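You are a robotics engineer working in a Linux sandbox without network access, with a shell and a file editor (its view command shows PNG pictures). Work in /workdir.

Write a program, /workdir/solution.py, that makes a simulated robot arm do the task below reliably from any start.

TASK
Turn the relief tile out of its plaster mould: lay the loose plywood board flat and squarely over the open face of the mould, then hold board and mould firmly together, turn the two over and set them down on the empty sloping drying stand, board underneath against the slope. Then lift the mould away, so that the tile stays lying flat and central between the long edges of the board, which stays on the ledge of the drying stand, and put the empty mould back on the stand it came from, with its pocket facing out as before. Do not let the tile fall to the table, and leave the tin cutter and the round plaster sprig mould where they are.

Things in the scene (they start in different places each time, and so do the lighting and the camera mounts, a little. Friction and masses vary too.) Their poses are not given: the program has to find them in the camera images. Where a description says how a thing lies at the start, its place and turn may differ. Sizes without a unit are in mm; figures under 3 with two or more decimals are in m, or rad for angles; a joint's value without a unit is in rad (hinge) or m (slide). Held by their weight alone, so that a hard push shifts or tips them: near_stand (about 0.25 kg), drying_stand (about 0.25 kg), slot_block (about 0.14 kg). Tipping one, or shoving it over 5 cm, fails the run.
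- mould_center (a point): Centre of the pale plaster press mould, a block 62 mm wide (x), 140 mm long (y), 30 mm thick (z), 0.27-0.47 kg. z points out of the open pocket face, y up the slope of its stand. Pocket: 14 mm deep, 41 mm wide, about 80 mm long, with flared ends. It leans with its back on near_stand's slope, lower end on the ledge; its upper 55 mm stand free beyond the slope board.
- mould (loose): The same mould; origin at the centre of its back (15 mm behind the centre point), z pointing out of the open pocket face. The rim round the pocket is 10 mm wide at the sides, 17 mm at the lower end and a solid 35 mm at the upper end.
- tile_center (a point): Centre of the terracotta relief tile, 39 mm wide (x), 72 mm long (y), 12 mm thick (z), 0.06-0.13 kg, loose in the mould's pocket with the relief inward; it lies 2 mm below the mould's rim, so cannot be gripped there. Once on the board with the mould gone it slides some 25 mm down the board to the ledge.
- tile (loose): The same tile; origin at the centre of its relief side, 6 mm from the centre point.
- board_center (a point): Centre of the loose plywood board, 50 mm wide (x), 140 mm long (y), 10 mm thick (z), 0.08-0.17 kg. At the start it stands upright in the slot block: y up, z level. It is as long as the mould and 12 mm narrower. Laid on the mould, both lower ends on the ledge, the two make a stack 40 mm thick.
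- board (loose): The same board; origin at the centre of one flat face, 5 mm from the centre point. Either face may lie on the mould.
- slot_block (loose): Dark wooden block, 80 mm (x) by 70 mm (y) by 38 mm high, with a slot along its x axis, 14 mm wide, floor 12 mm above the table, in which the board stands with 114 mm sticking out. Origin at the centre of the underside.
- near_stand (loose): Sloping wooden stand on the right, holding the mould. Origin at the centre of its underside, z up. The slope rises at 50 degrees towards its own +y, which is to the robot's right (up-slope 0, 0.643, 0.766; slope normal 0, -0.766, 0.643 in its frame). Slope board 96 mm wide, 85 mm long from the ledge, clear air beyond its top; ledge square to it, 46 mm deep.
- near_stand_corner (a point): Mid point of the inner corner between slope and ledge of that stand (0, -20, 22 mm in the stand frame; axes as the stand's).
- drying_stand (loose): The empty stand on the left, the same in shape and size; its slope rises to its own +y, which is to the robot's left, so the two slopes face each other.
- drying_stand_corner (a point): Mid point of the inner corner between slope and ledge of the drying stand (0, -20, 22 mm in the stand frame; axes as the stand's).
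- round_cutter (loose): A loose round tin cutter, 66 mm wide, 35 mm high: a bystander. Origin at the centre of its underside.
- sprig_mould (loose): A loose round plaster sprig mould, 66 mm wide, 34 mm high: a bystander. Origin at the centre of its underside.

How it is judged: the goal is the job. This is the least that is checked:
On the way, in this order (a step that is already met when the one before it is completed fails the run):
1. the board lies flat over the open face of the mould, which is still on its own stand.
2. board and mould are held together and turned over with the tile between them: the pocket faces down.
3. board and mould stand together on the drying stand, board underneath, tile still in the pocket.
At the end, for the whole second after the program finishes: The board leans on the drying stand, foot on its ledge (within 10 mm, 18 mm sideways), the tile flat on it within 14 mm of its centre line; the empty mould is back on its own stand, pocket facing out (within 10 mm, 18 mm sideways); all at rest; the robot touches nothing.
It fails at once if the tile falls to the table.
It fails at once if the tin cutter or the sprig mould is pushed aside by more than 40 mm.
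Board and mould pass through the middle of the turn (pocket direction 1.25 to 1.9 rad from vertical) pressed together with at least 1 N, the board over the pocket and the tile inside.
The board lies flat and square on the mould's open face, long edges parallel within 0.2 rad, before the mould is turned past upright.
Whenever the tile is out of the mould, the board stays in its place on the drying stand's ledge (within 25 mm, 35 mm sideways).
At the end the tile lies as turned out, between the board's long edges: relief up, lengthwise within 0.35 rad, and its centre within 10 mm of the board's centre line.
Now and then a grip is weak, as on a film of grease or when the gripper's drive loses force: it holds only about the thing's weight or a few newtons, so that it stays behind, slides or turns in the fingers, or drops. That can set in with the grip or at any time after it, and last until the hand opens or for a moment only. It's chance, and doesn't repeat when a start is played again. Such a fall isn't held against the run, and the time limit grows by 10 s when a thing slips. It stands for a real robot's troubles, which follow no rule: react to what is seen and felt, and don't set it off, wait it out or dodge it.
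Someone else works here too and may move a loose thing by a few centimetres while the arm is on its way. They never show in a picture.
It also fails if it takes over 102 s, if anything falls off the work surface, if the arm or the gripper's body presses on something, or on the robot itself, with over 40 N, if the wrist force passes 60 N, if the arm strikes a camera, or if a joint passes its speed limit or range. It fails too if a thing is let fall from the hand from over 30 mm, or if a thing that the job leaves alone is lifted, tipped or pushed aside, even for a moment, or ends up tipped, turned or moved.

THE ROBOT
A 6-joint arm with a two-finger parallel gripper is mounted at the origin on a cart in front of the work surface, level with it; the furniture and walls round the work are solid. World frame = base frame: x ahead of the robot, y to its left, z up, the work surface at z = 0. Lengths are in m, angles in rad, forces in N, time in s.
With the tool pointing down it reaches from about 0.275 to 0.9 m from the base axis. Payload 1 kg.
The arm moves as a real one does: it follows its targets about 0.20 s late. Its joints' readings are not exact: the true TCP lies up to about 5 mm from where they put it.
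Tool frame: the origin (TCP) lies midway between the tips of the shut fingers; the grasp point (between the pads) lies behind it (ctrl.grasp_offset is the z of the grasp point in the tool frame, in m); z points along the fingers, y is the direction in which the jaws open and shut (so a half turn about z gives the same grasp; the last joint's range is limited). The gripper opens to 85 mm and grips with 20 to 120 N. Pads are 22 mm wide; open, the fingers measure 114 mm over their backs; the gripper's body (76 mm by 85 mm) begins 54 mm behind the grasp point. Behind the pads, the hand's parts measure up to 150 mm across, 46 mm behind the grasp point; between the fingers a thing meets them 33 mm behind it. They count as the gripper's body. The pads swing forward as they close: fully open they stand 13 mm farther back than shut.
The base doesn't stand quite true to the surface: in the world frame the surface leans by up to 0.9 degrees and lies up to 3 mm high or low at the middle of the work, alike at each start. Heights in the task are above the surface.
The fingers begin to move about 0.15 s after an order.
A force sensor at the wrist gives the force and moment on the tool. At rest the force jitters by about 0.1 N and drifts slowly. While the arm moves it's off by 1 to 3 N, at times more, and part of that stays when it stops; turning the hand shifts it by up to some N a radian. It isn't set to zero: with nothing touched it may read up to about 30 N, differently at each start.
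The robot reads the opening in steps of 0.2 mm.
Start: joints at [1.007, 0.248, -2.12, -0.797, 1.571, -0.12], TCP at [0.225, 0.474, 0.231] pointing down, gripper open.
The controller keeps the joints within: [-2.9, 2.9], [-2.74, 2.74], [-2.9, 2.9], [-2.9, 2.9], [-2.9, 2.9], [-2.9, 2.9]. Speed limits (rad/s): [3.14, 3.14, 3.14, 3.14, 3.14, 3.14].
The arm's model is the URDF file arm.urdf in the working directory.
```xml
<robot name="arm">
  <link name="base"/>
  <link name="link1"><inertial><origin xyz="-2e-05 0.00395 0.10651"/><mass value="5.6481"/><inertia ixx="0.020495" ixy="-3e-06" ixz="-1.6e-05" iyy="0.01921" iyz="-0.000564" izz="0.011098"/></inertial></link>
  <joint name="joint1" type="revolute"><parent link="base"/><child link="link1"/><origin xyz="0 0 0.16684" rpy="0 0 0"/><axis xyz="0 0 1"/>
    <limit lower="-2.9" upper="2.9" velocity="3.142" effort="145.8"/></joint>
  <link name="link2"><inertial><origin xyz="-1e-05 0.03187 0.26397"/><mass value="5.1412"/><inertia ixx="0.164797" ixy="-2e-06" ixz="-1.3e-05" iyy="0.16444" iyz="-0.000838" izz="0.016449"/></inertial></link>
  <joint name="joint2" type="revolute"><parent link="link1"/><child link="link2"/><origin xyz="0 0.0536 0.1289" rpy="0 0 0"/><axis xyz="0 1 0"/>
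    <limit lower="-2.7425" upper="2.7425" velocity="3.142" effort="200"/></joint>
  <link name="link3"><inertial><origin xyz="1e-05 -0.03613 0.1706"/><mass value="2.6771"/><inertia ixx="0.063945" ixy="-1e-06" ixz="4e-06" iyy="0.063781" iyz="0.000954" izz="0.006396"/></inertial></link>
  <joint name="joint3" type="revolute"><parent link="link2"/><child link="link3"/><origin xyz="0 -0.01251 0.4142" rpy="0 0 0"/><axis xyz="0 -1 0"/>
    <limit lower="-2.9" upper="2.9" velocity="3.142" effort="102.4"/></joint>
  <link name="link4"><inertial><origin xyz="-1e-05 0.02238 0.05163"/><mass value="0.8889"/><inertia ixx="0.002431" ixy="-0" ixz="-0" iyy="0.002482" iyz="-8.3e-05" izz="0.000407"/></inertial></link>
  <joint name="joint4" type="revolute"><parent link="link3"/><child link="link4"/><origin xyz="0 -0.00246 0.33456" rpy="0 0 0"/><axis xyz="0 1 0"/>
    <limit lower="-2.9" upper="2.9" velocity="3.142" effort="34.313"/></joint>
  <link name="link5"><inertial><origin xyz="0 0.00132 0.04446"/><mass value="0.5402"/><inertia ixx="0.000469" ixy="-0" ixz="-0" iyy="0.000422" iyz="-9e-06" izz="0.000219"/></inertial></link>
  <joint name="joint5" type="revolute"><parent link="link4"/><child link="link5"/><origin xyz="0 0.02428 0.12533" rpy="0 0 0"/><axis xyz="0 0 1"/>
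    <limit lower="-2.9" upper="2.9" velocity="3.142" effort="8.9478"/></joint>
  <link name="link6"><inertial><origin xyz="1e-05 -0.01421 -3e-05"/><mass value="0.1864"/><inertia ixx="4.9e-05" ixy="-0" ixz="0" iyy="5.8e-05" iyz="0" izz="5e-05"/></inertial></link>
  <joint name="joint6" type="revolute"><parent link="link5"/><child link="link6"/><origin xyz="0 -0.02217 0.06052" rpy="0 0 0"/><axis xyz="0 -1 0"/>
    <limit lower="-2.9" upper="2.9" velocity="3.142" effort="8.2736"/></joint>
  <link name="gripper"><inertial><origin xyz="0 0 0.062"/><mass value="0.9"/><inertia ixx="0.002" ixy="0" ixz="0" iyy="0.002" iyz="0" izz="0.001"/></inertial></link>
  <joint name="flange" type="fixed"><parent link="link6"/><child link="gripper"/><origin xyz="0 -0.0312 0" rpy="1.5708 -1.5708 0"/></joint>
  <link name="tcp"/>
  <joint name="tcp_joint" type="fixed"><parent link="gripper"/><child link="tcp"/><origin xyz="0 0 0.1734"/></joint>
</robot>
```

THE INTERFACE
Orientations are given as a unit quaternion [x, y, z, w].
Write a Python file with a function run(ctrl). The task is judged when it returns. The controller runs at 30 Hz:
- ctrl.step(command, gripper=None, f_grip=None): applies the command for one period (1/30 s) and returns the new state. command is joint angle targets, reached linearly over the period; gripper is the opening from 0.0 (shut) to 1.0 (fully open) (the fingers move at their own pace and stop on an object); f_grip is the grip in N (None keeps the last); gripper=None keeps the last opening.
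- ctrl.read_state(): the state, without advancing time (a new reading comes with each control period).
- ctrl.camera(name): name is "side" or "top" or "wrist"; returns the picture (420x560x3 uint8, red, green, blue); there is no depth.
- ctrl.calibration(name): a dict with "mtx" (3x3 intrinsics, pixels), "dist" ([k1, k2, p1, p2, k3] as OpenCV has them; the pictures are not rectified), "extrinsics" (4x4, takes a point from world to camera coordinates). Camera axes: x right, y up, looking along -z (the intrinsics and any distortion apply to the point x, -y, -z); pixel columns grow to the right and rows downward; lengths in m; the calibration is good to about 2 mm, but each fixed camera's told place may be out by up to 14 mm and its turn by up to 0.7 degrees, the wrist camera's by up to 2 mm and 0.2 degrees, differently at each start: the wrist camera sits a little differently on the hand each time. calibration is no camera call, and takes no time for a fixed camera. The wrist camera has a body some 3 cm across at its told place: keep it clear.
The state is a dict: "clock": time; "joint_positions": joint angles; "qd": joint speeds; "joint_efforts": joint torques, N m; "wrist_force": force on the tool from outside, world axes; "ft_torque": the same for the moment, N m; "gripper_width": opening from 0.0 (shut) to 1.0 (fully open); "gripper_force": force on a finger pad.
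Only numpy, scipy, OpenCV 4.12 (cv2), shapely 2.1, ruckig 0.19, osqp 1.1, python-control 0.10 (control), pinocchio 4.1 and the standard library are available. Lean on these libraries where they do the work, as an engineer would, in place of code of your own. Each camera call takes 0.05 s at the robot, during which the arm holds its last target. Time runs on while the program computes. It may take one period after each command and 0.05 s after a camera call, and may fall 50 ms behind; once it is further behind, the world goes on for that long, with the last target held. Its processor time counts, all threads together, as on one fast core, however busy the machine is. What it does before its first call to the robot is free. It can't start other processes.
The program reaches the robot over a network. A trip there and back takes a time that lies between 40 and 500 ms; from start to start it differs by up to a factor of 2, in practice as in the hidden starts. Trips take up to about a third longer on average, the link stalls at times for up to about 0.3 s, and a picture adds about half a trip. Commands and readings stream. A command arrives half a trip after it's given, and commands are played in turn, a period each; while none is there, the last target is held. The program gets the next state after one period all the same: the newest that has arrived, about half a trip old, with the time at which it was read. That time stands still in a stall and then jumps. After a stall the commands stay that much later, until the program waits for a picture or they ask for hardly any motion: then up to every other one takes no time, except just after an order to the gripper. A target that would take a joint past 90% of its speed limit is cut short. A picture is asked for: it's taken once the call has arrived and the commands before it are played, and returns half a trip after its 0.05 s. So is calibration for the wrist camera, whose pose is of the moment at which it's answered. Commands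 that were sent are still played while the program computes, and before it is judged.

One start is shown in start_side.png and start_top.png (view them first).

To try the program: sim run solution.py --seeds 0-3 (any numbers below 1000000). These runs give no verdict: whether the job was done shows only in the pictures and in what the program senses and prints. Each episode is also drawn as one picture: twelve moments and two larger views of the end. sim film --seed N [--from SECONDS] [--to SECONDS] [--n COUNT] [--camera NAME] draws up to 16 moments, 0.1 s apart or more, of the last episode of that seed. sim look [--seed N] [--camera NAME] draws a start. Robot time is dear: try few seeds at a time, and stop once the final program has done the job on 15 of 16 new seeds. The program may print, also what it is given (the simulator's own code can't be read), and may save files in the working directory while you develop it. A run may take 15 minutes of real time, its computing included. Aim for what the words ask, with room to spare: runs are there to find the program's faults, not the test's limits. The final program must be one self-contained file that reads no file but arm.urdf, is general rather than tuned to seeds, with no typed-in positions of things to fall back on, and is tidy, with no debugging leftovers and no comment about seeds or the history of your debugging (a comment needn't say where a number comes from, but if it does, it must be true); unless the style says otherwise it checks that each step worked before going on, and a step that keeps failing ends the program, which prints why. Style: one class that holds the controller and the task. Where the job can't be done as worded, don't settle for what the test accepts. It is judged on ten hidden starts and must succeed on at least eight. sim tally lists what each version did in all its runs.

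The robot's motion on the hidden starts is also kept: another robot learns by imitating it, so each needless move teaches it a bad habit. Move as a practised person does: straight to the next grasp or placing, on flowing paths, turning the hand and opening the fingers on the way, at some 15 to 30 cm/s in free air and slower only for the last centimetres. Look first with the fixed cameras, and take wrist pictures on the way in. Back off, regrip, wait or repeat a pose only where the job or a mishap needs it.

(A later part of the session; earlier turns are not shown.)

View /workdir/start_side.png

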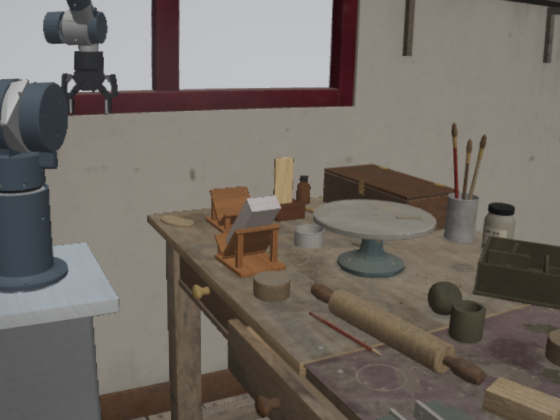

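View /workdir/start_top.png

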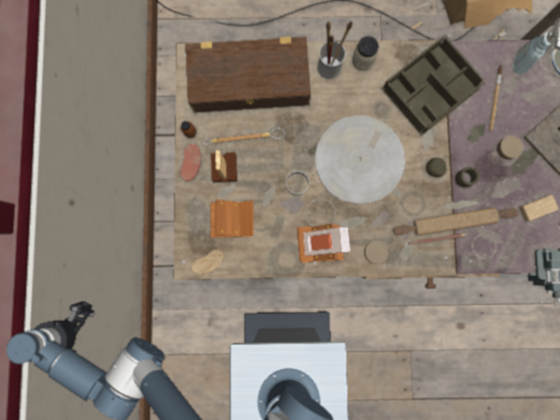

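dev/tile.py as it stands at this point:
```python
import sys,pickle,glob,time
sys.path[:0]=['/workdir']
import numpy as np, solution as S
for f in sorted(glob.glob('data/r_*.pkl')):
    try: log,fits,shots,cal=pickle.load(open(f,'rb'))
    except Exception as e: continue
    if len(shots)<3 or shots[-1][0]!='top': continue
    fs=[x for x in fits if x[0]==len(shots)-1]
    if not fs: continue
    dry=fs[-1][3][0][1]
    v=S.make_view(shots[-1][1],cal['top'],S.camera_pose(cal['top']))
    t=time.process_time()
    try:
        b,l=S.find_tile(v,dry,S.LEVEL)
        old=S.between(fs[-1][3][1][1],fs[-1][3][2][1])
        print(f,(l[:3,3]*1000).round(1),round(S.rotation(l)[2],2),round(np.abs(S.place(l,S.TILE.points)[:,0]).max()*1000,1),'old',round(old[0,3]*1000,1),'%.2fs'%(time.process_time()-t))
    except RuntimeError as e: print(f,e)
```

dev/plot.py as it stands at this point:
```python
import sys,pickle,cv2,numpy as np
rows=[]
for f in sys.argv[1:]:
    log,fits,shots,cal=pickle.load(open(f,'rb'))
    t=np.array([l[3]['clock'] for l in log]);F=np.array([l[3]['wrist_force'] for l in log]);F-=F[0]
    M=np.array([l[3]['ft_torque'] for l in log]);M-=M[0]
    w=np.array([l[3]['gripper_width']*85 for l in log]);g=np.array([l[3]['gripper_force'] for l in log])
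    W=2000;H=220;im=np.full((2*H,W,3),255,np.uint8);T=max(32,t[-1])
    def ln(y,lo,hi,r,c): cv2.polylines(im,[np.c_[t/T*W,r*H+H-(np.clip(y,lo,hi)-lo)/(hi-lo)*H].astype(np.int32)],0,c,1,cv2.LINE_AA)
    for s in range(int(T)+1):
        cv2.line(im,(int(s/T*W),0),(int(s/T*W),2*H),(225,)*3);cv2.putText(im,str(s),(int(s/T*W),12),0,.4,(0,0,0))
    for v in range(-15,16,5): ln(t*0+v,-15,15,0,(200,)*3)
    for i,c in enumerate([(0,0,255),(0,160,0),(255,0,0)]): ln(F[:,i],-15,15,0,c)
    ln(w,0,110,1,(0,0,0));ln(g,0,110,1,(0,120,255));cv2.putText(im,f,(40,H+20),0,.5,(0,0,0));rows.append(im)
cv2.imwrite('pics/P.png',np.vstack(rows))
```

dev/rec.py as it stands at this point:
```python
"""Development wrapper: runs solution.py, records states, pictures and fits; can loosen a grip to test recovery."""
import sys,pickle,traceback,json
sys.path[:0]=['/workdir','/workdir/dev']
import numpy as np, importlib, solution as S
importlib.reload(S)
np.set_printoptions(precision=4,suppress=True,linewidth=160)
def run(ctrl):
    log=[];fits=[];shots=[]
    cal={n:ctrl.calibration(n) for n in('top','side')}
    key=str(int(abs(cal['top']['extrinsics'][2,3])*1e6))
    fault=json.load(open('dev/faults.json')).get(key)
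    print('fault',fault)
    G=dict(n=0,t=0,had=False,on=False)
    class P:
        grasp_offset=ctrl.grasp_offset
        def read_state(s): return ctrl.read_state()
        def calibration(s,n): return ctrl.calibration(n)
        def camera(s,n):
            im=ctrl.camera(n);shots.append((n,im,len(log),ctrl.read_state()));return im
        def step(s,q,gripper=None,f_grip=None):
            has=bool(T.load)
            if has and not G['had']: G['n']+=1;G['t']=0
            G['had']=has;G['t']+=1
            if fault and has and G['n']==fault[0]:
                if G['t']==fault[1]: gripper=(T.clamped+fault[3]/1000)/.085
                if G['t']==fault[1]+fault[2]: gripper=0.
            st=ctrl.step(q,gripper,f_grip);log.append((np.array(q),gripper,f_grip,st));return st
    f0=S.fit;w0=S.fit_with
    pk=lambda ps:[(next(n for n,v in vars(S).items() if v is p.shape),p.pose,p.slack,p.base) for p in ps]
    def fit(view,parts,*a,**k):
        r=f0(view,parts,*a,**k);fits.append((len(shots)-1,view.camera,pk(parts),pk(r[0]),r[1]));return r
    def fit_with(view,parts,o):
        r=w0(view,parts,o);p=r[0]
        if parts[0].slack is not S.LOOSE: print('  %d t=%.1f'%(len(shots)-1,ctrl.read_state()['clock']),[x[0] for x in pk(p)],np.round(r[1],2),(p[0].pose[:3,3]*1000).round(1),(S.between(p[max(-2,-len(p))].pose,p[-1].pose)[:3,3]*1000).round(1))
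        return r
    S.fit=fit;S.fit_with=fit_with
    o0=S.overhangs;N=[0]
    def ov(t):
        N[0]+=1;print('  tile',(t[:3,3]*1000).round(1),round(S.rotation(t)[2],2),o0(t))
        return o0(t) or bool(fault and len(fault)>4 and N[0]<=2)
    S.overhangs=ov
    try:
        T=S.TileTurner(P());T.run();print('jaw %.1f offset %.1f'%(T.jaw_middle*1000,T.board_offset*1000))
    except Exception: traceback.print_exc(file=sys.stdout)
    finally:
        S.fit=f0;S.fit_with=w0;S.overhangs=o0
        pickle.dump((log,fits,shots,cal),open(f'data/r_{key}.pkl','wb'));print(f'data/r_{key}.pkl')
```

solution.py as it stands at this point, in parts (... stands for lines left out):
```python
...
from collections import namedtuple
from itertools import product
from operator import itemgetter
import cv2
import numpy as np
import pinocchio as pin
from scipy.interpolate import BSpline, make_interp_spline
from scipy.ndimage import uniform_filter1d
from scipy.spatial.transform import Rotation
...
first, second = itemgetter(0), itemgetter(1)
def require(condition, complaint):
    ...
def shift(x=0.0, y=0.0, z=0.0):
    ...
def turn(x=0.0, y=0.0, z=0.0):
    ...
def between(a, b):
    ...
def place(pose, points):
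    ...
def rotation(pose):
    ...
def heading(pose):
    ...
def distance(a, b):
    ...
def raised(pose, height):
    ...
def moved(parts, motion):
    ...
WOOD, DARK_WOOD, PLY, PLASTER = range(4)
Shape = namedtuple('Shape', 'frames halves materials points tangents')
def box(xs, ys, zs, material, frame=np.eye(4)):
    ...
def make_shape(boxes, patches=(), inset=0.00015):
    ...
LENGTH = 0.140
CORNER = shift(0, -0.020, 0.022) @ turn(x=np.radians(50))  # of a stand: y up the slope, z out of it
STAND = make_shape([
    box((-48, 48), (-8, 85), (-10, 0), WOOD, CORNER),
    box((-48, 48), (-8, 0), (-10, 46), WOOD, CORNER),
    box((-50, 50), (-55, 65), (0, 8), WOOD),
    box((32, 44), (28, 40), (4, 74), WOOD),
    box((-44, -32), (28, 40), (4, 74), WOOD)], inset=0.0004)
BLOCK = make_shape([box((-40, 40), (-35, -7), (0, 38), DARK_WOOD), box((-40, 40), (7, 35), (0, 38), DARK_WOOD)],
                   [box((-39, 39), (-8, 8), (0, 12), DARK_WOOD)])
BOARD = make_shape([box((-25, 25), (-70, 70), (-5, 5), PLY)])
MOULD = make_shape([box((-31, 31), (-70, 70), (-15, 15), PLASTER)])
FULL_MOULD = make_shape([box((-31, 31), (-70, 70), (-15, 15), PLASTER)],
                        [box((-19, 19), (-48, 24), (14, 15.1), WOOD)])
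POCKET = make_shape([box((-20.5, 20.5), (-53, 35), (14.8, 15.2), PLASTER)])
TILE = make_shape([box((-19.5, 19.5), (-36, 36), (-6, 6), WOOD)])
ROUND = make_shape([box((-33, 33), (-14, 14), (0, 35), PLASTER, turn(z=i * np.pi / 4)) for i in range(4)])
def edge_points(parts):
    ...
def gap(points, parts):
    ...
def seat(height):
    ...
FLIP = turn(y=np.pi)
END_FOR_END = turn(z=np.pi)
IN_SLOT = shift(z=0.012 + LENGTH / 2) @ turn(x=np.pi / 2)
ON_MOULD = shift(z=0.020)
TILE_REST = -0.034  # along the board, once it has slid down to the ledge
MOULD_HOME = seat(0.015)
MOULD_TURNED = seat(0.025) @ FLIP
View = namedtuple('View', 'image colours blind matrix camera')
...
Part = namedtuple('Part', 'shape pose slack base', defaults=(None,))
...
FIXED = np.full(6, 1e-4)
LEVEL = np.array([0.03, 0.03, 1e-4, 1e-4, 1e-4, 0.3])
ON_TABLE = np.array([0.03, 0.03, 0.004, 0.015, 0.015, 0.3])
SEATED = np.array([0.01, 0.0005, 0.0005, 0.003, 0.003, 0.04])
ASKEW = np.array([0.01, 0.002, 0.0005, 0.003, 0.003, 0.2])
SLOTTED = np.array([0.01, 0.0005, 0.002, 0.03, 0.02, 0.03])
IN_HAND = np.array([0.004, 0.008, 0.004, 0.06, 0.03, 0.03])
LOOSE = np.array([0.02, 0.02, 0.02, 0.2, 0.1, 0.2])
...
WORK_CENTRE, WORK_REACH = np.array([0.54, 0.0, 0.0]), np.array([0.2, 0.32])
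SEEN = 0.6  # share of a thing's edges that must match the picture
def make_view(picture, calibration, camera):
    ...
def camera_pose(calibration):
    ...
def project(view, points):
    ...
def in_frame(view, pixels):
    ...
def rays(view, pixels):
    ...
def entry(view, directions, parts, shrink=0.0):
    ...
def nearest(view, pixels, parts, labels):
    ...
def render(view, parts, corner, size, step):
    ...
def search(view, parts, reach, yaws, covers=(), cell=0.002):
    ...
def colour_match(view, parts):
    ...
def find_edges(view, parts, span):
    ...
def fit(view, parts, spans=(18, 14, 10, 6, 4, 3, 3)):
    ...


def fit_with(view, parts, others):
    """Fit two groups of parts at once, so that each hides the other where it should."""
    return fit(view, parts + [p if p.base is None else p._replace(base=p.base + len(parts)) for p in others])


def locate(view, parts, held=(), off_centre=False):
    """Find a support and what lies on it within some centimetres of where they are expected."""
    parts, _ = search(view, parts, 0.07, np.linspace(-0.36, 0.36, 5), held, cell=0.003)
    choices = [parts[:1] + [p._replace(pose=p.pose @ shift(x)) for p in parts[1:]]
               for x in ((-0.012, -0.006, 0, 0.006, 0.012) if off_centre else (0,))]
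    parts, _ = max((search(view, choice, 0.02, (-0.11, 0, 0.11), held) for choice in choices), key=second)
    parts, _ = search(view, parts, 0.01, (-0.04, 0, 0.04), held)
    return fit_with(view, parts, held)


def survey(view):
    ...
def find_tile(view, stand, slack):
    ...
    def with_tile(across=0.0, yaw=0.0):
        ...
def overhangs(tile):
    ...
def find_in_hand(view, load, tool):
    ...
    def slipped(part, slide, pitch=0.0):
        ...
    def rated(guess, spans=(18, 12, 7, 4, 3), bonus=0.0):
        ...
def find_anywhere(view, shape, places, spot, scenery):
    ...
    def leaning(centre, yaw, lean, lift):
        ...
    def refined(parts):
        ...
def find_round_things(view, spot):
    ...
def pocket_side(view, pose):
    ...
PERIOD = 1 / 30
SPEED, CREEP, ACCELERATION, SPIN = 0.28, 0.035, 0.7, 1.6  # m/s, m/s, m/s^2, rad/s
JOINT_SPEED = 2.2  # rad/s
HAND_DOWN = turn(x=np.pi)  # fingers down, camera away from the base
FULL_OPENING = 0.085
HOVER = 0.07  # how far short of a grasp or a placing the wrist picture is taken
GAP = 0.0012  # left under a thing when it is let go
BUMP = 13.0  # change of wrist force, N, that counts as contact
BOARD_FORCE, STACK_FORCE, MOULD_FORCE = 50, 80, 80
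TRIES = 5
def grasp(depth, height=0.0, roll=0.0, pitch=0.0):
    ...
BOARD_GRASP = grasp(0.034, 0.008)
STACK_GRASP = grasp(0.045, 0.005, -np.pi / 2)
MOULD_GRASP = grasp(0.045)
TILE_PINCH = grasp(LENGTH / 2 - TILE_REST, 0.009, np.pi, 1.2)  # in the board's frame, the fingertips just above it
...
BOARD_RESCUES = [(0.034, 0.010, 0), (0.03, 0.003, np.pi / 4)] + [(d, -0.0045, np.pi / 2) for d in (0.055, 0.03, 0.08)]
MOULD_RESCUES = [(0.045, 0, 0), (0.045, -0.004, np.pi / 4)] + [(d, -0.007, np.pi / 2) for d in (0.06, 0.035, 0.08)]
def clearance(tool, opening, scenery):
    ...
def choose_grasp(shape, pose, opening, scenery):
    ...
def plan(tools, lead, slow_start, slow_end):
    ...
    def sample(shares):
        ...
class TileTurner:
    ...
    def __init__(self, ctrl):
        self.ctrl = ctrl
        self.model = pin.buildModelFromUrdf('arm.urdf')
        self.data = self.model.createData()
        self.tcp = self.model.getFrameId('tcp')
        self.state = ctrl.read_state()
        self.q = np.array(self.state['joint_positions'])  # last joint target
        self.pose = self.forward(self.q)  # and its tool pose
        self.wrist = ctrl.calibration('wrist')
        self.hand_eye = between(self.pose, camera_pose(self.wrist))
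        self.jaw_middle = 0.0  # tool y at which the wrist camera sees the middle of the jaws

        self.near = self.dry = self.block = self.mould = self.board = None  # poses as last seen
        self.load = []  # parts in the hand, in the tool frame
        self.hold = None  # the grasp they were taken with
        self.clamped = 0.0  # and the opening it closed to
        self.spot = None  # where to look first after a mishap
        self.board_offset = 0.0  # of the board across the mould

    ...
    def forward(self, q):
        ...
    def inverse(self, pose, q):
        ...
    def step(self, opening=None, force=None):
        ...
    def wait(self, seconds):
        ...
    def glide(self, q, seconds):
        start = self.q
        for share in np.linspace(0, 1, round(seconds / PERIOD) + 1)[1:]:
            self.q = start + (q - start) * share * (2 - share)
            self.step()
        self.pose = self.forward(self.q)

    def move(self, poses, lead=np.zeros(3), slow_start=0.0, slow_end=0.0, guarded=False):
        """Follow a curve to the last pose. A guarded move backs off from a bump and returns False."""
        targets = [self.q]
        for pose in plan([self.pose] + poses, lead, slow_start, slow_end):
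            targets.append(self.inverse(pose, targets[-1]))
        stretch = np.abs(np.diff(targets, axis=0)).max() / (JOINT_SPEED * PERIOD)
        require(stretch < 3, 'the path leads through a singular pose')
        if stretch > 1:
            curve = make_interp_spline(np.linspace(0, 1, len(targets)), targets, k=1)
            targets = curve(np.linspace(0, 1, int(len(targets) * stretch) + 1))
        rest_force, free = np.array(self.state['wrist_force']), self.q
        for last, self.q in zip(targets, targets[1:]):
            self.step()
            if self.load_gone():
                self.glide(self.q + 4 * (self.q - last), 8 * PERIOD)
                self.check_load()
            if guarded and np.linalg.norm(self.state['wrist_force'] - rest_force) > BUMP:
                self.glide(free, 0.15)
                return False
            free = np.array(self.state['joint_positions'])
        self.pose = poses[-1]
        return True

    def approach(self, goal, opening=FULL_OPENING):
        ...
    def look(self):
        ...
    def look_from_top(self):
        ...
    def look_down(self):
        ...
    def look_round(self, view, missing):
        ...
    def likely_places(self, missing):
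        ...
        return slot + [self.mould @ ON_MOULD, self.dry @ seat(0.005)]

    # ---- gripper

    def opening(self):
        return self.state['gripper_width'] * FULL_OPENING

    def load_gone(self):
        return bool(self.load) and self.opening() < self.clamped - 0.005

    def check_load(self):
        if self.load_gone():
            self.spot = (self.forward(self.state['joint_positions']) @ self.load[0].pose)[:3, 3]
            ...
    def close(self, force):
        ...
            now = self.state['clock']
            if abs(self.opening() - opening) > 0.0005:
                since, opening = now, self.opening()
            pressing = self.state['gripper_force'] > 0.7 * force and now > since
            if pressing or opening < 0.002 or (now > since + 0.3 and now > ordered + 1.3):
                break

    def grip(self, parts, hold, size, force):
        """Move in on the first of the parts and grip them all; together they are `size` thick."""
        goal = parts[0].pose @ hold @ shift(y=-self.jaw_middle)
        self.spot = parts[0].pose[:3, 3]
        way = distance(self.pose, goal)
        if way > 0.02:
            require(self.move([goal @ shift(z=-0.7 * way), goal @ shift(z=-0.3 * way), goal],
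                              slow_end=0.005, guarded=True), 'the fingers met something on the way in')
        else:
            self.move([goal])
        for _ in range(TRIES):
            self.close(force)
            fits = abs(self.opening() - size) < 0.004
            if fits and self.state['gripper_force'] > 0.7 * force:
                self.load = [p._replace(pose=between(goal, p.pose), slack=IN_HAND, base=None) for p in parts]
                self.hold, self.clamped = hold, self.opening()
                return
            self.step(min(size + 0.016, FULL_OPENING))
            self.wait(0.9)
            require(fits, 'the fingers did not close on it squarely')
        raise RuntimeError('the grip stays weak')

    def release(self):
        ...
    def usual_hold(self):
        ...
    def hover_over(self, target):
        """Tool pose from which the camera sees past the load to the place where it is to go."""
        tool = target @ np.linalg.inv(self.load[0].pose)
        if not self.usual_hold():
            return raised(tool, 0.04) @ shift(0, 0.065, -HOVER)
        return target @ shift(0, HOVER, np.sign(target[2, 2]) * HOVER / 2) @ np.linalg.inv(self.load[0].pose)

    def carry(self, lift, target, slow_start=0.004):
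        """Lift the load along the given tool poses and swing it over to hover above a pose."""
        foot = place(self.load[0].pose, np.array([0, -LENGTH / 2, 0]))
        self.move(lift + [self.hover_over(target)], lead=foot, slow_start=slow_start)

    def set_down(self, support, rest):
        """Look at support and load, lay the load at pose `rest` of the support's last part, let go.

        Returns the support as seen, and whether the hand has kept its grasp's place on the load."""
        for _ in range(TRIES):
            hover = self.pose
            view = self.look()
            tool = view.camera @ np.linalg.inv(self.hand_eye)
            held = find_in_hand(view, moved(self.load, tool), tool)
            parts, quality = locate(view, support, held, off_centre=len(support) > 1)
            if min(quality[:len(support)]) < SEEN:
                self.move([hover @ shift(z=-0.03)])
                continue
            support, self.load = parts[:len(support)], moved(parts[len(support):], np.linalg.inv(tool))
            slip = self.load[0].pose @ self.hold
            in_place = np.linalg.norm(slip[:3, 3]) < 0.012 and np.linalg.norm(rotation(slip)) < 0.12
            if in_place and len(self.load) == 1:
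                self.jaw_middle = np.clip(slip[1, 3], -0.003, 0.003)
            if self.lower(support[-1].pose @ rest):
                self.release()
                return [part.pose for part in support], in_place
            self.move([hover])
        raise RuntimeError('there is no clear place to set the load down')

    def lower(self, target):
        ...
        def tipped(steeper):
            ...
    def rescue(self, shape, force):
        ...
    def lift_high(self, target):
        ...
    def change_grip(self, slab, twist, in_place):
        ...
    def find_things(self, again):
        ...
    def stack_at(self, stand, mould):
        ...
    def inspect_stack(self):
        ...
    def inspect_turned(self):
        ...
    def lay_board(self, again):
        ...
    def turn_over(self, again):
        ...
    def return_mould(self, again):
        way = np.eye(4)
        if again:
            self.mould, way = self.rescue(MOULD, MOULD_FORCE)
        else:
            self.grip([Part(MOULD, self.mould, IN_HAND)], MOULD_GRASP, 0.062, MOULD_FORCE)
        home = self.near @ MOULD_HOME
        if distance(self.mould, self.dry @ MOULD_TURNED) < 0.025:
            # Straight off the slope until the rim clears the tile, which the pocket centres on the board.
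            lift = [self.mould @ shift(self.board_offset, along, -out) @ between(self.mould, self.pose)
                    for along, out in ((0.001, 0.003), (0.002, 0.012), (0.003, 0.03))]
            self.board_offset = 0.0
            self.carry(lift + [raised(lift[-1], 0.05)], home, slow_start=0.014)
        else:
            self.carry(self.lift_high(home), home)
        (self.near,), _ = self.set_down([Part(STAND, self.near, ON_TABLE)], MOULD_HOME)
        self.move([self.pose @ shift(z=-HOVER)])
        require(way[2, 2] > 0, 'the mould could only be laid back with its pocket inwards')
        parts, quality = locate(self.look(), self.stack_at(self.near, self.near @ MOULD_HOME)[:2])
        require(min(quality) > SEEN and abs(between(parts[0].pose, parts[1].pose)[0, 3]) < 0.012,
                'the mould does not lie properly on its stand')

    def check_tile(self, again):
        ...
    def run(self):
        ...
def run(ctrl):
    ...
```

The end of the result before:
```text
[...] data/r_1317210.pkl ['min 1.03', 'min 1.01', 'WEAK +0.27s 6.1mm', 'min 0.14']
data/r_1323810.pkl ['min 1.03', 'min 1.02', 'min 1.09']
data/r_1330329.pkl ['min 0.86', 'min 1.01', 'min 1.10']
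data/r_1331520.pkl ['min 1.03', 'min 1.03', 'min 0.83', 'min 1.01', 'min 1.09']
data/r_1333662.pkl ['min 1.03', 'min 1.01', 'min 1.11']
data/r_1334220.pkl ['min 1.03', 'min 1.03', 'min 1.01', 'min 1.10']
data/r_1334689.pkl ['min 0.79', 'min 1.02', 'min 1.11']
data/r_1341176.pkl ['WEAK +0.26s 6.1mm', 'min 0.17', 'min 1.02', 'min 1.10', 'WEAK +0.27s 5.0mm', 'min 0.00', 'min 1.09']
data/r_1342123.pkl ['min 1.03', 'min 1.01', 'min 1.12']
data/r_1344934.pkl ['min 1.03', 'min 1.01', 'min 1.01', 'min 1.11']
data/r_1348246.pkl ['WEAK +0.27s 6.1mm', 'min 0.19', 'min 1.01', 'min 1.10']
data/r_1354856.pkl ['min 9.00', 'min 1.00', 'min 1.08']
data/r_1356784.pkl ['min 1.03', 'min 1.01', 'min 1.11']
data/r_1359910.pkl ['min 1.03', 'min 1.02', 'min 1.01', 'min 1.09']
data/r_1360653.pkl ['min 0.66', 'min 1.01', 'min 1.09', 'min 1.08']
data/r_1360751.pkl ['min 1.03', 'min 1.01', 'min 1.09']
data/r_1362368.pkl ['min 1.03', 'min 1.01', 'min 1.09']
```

```bash
cd /workdir && python - <<'E'
v=open('dev/vision.py').read()
v=v.replace('''def locate(view''','''def colour_shares(view, parts):
    """For each part, the share of its visible area that has its colour."""
    rows, columns = np.mgrid[:view.blind.shape[0]:5, :view.blind.shape[1]:5].reshape(2, -1)
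    owners = np.array([i for i, part in enumerate(parts) for _ in part.shape.frames])
    materials = np.concatenate([part.shape.materials for part in parts])
    boxes = nearest(view, np.c_[columns, rows], parts, range(len(owners)))
    seen = (boxes >= 0) & ~view.blind[rows, columns]
    right = view.colours[materials[boxes], rows, columns] > 0
    counts = [np.bincount(owners[boxes[where]], minlength=len(parts)) for where in (seen & right, seen)]
    return counts[0] / np.maximum(counts[1], 1)


def locate(view''',1)
v=v.replace('''(-0.04, 0, 0.04), held)
    return fit_with(view, parts, held)
''','''(-0.04, 0, 0.04), held)
    parts, quality = fit_with(view, parts, held)
    return parts, quality * (colour_shares(view, parts) > 0.1)
''',1)
open('dev/vision.py','w').write(v)

t=open('dev/task.py').read()
def rep(a,b):
    global t
    assert t.count(a)==1,a
    t=t.replace(a,b)
rep("""        self.clamped = 0.0  # and the opening it closed to
""","""        self.clamped = self.force = 0.0  # the opening it closed to, and the force asked for
""")
rep('''    def move(self, poses, lead=np.zeros(3), slow_start=0.0, slow_end=0.0, guarded=False):
        """Follow a curve to the last pose. A guarded move backs off from a bump and returns False."""
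''','''    def move(self, poses, lead=np.zeros(3), slow_start=0.0, slow_end=0.0, guarded=False, abort_within=0.0):
        """Follow a curve to the last pose; False if the move is broken off.

        A guarded move backs off from a bump. Within `abort_within` of its start, a move stops if the grip gives."""
''')
rep("""            if guarded and np""","""            if self.grip_weak() and distance(self.forward(self.q), self.pose) < abort_within:
                self.glide(self.q + self.q - last, 2 * PERIOD)
                return False
            if guarded and np""")
rep("""    def load_gone(self):""","""    def grip_weak(self):
        return self.state['gripper_force'] < 0.5 * self.force

    def load_gone(self):""")
rep("""        for _ in range(TRIES):
            self.close(force)
            fits = abs(self.opening() - size) < 0.004
            if fits and self.state['gripper_force'] > 0.7 * force:
                self.load = [p._replace(pose=between(goal, p.pose), slack=IN_HAND, base=None) for p in parts]
                self.hold, self.clamped = hold, self.opening()
                return
            self.step(min(size + 0.016, FULL_OPENING))
            self.wait(0.9)
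            require(fits, 'the fingers did not close on it squarely')
        raise RuntimeError('the grip stays weak')
""","""        self.hold, self.force = hold, force
        self.clamp(size)
        self.load = [p._replace(pose=between(goal, p.pose), slack=IN_HAND, base=None) for p in parts]

    def regrip(self, pose):
        \"\"\"Put a load that has hardly left its place back at a tool pose, and take a fresh grip on it.\"\"\"
        load, self.load = self.load, []
        self.move([pose], slow_end=0.008, guarded=True)
        self.wait(0.15)
        self.loosen(self.clamped)
        self.clamp(self.clamped)
        self.load = load
""")
rep('''    def grip(self, parts''','''    def loosen(self, size):
        self.step(min(size + 0.016, FULL_OPENING))
        self.wait(0.9)

    def clamp(self, size):
        """Close on something `size` thick, and open and close again if the grip is weak."""
        for _ in range(TRIES):
            self.close(self.force)
            fits = abs(self.opening() - size) < 0.004
            if fits and not self.grip_weak():
                self.clamped = self.opening()
                return
            self.loosen(size)
            require(fits, 'the fingers did not close on it squarely')
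        raise RuntimeError('the grip stays weak')

    def grip(self, parts''')
rep('''    def carry(self, lift, target, slow_start=0.004):
        """Lift the load along the given tool poses and swing it over to hover above a pose."""
        foot = place(self.load[0].pose, np.array([0, -LENGTH / 2, 0]))
        self.move(lift + [self.hover_over(target)], lead=foot, slow_start=slow_start)
''','''    def carry(self, lift, target, slow_start=0.004, abort_within=0.02):
        """Lift the load along the given tool poses and swing it over to hover above a pose."""
        start, foot = self.pose, place(self.load[0].pose, np.array([0, -LENGTH / 2, 0]))
        for _ in range(TRIES):
            if self.move(lift + [self.hover_over(target)], foot, slow_start, abort_within=abort_within):
                return
            print(f'{self.state["clock"]:.1f} s: the grip gave way as the lift began.')
            self.regrip(start)
        raise RuntimeError('the grip keeps giving way')
''')
rep("home, slow_start=0.014)","home, slow_start=0.014, abort_within=0.009)")
open('dev/task.py','w').write(t)
E
cat dev/vision.py dev/task.py > solution.py; awk 'length>120' solution.py; python dev/tile.py | tail -20
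python - <<'E'
r=open('/workdir/dev/rec.py').read()
r=r.replace("if G['t']==fault[1]: gripper=(T.clamped+fault[3]/1000)/.085","if G['t']==fault[1] and fault[3]<0: f_grip=20\n                elif G['t']==fault[1]: gripper=(T.clamped+fault[3]/1000)/.085")
open('/workdir/dev/rec.py','w').write(r)
E
echo '{"1341176":[3,8,200,-1],"1317210":[2,8,200,-1],"1348246":[1,8,200,-1]}' > dev/faults.json
sim run dev/rec.py --seeds 101,104,105 2>&1 | tail -70; python dev/plot.py data/r_1348246.pkl data/r_1317210.pkl data/r_1341176.pkl
```

View /workdir/pics/P.png

```text
data/r_1308710.pkl [  1.6 -34.2  11. ] 0.02 21.7 old 1.3 0.54s
data/r_1312753.pkl [  2.7 -34.2  11. ] 0.01 22.2 old 2.1 0.53s
data/r_1323810.pkl [  1.7 -34.1  11. ] 0.02 21.6 old 1.2 0.51s
data/r_1330329.pkl [ -0.2 -34.1  11. ] 0.02 20.3 old -0.1 0.63s
data/r_1331520.pkl [  1. -34.  11.] 0.02 21.1 old 0.6 0.71s
data/r_1333662.pkl [  1.4 -34.1  11. ] 0.01 21.2 old 0.4 0.71s
data/r_1334220.pkl [  2.3 -34.1  11. ] 0.01 22.0 old 1.7 0.65s
data/r_1334689.pkl [  0.9 -34.1  11. ] 0.02 21.2 old 0.7 0.51s
data/r_1342123.pkl [  0.4 -34.1  11. ] 0.02 20.6 old 0.9 0.66s
data/r_1344934.pkl [ -0.2 -34.1  11. ] 0.02 20.3 old -0.3 0.53s
data/r_1348246.pkl [  1.1 -34.1  11. ] 0.01 21.0 old 0.7 0.52s
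data/r_1356784.pkl [  2.9 -34.2  11. ] 0.02 23.0 old 2.2 0.54s
data/r_1359910.pkl [  1.6 -34.   11. ] 0.02 21.7 old 1.2 0.51s
data/r_1360653.pkl [  2.1 -34.2  11. ] 0.02 22.3 old 1.6 0.51s
data/r_1360751.pkl [  1.7 -34.1  11. ] 0.01 21.2 old 0.9 0.52s
data/r_1362368.pkl [  2.8 -34.2  11. ] -0.01 22.4 old 2.1 0.63s
seed 101: ran (28.47 s, 0.82 s of it while the program computed)
  peaks (forces smoothed over 0.04 s; joint_speed as a share of its limit): {'wrist_N': 7.73, 'joint_speed': 0.51}
  printed:
    fault [1, 8, 200, -1]
      1 t=4.3 ['BLOCK', 'BOARD'] [0.99 0.92] [630.7 131.6   1. ] [ 3.  -0.4 82.1]
      2 t=8.8 ['STAND', 'FULL_MOULD', 'BOARD'] [0.94 1.   0.98] [ 451.4 -127.7    2.2] [-4.4 68.6 56.1]
      3 t=12.5 ['STAND', 'MOULD', 'BOARD'] [0.93 0.96 1.  ] [ 452.5 -130.     1.2] [-0.7  0.1 19.9]
      4 t=16.6 ['STAND', 'MOULD', 'BOARD'] [0.95 0.93 1.  ] [483.8  71.8   3.2] [-1.2  0.3 19.6]
      5 t=20.1 ['STAND', 'MOULD'] [0.92 1.  ] [483.7  74.4   1.1] [ 1.7  5.7 91.9]
      6 t=24.0 ['STAND', 'MOULD'] [0.98 1.  ] [ 452.1 -127.2    2.7] [  0.6  33.6 160.3]
      7 t=26.7 ['STAND', 'MOULD'] [0.95 0.98] [ 451.7 -128.1    2.8] [-0.7 13.7 85.1]
      8 t=26.9 ['STAND', 'BOARD', 'TILE'] [0.95 0.97 0.97] [482.1  68.9   1. ] [  0.9 -34.1  11. ]
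      tile [  1.3 -34.1  11. ] 0.02 False
    Done: the tile lies +1.3 mm and +0.02 rad off the centre line.
    jaw 1.4 offset 0.0
    data/r_1348246.pkl
seed 104: ran (29.61 s, 1.11 s of it while the program computed)
  peaks (forces smoothed over 0.04 s; joint_speed as a share of its limit): {'wrist_N': 7.36, 'joint_speed': 0.51}
  printed:
    fault [2, 8, 200, -1]
      1 t=4.2 ['BLOCK', 'BOARD'] [0.94 0.98] [623.4 120.5   0.9] [-1.3 -0.4 82.1]
      2 t=8.9 ['STAND', 'FULL_MOULD', 'BOARD'] [0.93 1.   0.95] [ 445.1 -104.4    2.1] [-3.4 68.2 56.3]
      3 t=12.4 ['STAND', 'MOULD', 'BOARD'] [0.86 0.92 1.  ] [ 445.9 -106.4    1.5] [-0.5  0.1 19.8]
      4 t=16.8 ['STAND', 'MOULD', 'BOARD'] [0.96 0.97 1.  ] [462.5 142.4   3.1] [-1.5  2.2 19.6]
      5 t=20.3 ['STAND', 'MOULD'] [0.92 0.98] [462.6 144.5   1.1] [ 1.7  5.8 91.8]
      6 t=24.9 ['STAND', 'MOULD'] [0.95 0.78] [ 444.5 -104.6    2.8] [  0.9  33.5 158.3]
      7 t=27.7 ['STAND', 'MOULD'] [0.94 0.99] [ 444.2 -105.3    2.6] [-1.  13.5 85.3]
      8 t=28.1 ['STAND', 'BOARD', 'TILE'] [0.97 0.97 0.97] [443.9 145.9   1.1] [  0.9 -34.2  11. ]
      tile [  1.6 -34.1  11. ] 0.01 False
    Done: the tile lies +1.6 mm and +0.01 rad off the centre line.
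    jaw 1.1 offset 0.0
    data/r_1317210.pkl
seed 105: ran (30.76 s, 1.4 s of it while the program computed)
  peaks (forces smoothed over 0.04 s; joint_speed as a share of its limit): {'wrist_N': 12.56, 'joint_speed': 0.51}; upsets: ['drying_stand was moved 29 mm at 5.3 s']
  printed:
    fault [3, 8, 200, -1]
      1 t=4.3 ['BLOCK', 'BOARD'] [0.98 0.92] [586.3  96.6   1.9] [-5.8 -0.4 82.1]
      2 t=8.6 ['STAND', 'FULL_MOULD', 'BOARD'] [0.92 1.   0.86] [488.6 -39.7   1.7] [ 2.9 53.1 58.2]
      3 t=12.8 ['STAND', 'MOULD', 'BOARD'] [0.93 0.89 1.  ] [492.3 -41.6  -0.3] [-2.7  0.  19.9]
      4 t=17.8 ['STAND', 'MOULD', 'BOARD'] [0.96 0.94 0.99] [512.3 244.1   6.1] [-5.   3.8 19.8]
      5 t=21.3 ['STAND', 'MOULD'] [0.92 1.  ] [508.6 246.4   3.1] [ 2.6  5.8 91.7]
      6 t=26.1 ['STAND', 'MOULD'] [0.91 0.98] [484.  -41.7   1.6] [ -4.5  34.1 152.5]
      7 t=28.9 ['STAND', 'MOULD'] [0.95 0.95] [483.7 -43.3   2.4] [-0.3 13.7 85.1]
      8 t=29.2 ['STAND', 'BOARD', 'TILE'] [0.83 0.98 0.93] [520.7 260.6   3. ] [  0.5 -34.1  11. ]
      tile [  1.  -34.1  11. ] 0.02 False
    Done: the tile lies +1.0 mm and +0.02 rad off the centre line.
    jaw 2.9 offset 0.0
    data/r_1341176.pkl
seed 101 drawn, picture: /workdir/pics/film_50_101.png
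seed 104 drawn, picture: /workdir/pics/film_50_104.png
seed 105 drawn, picture: /workdir/pics/film_50_105.png
3 run
```

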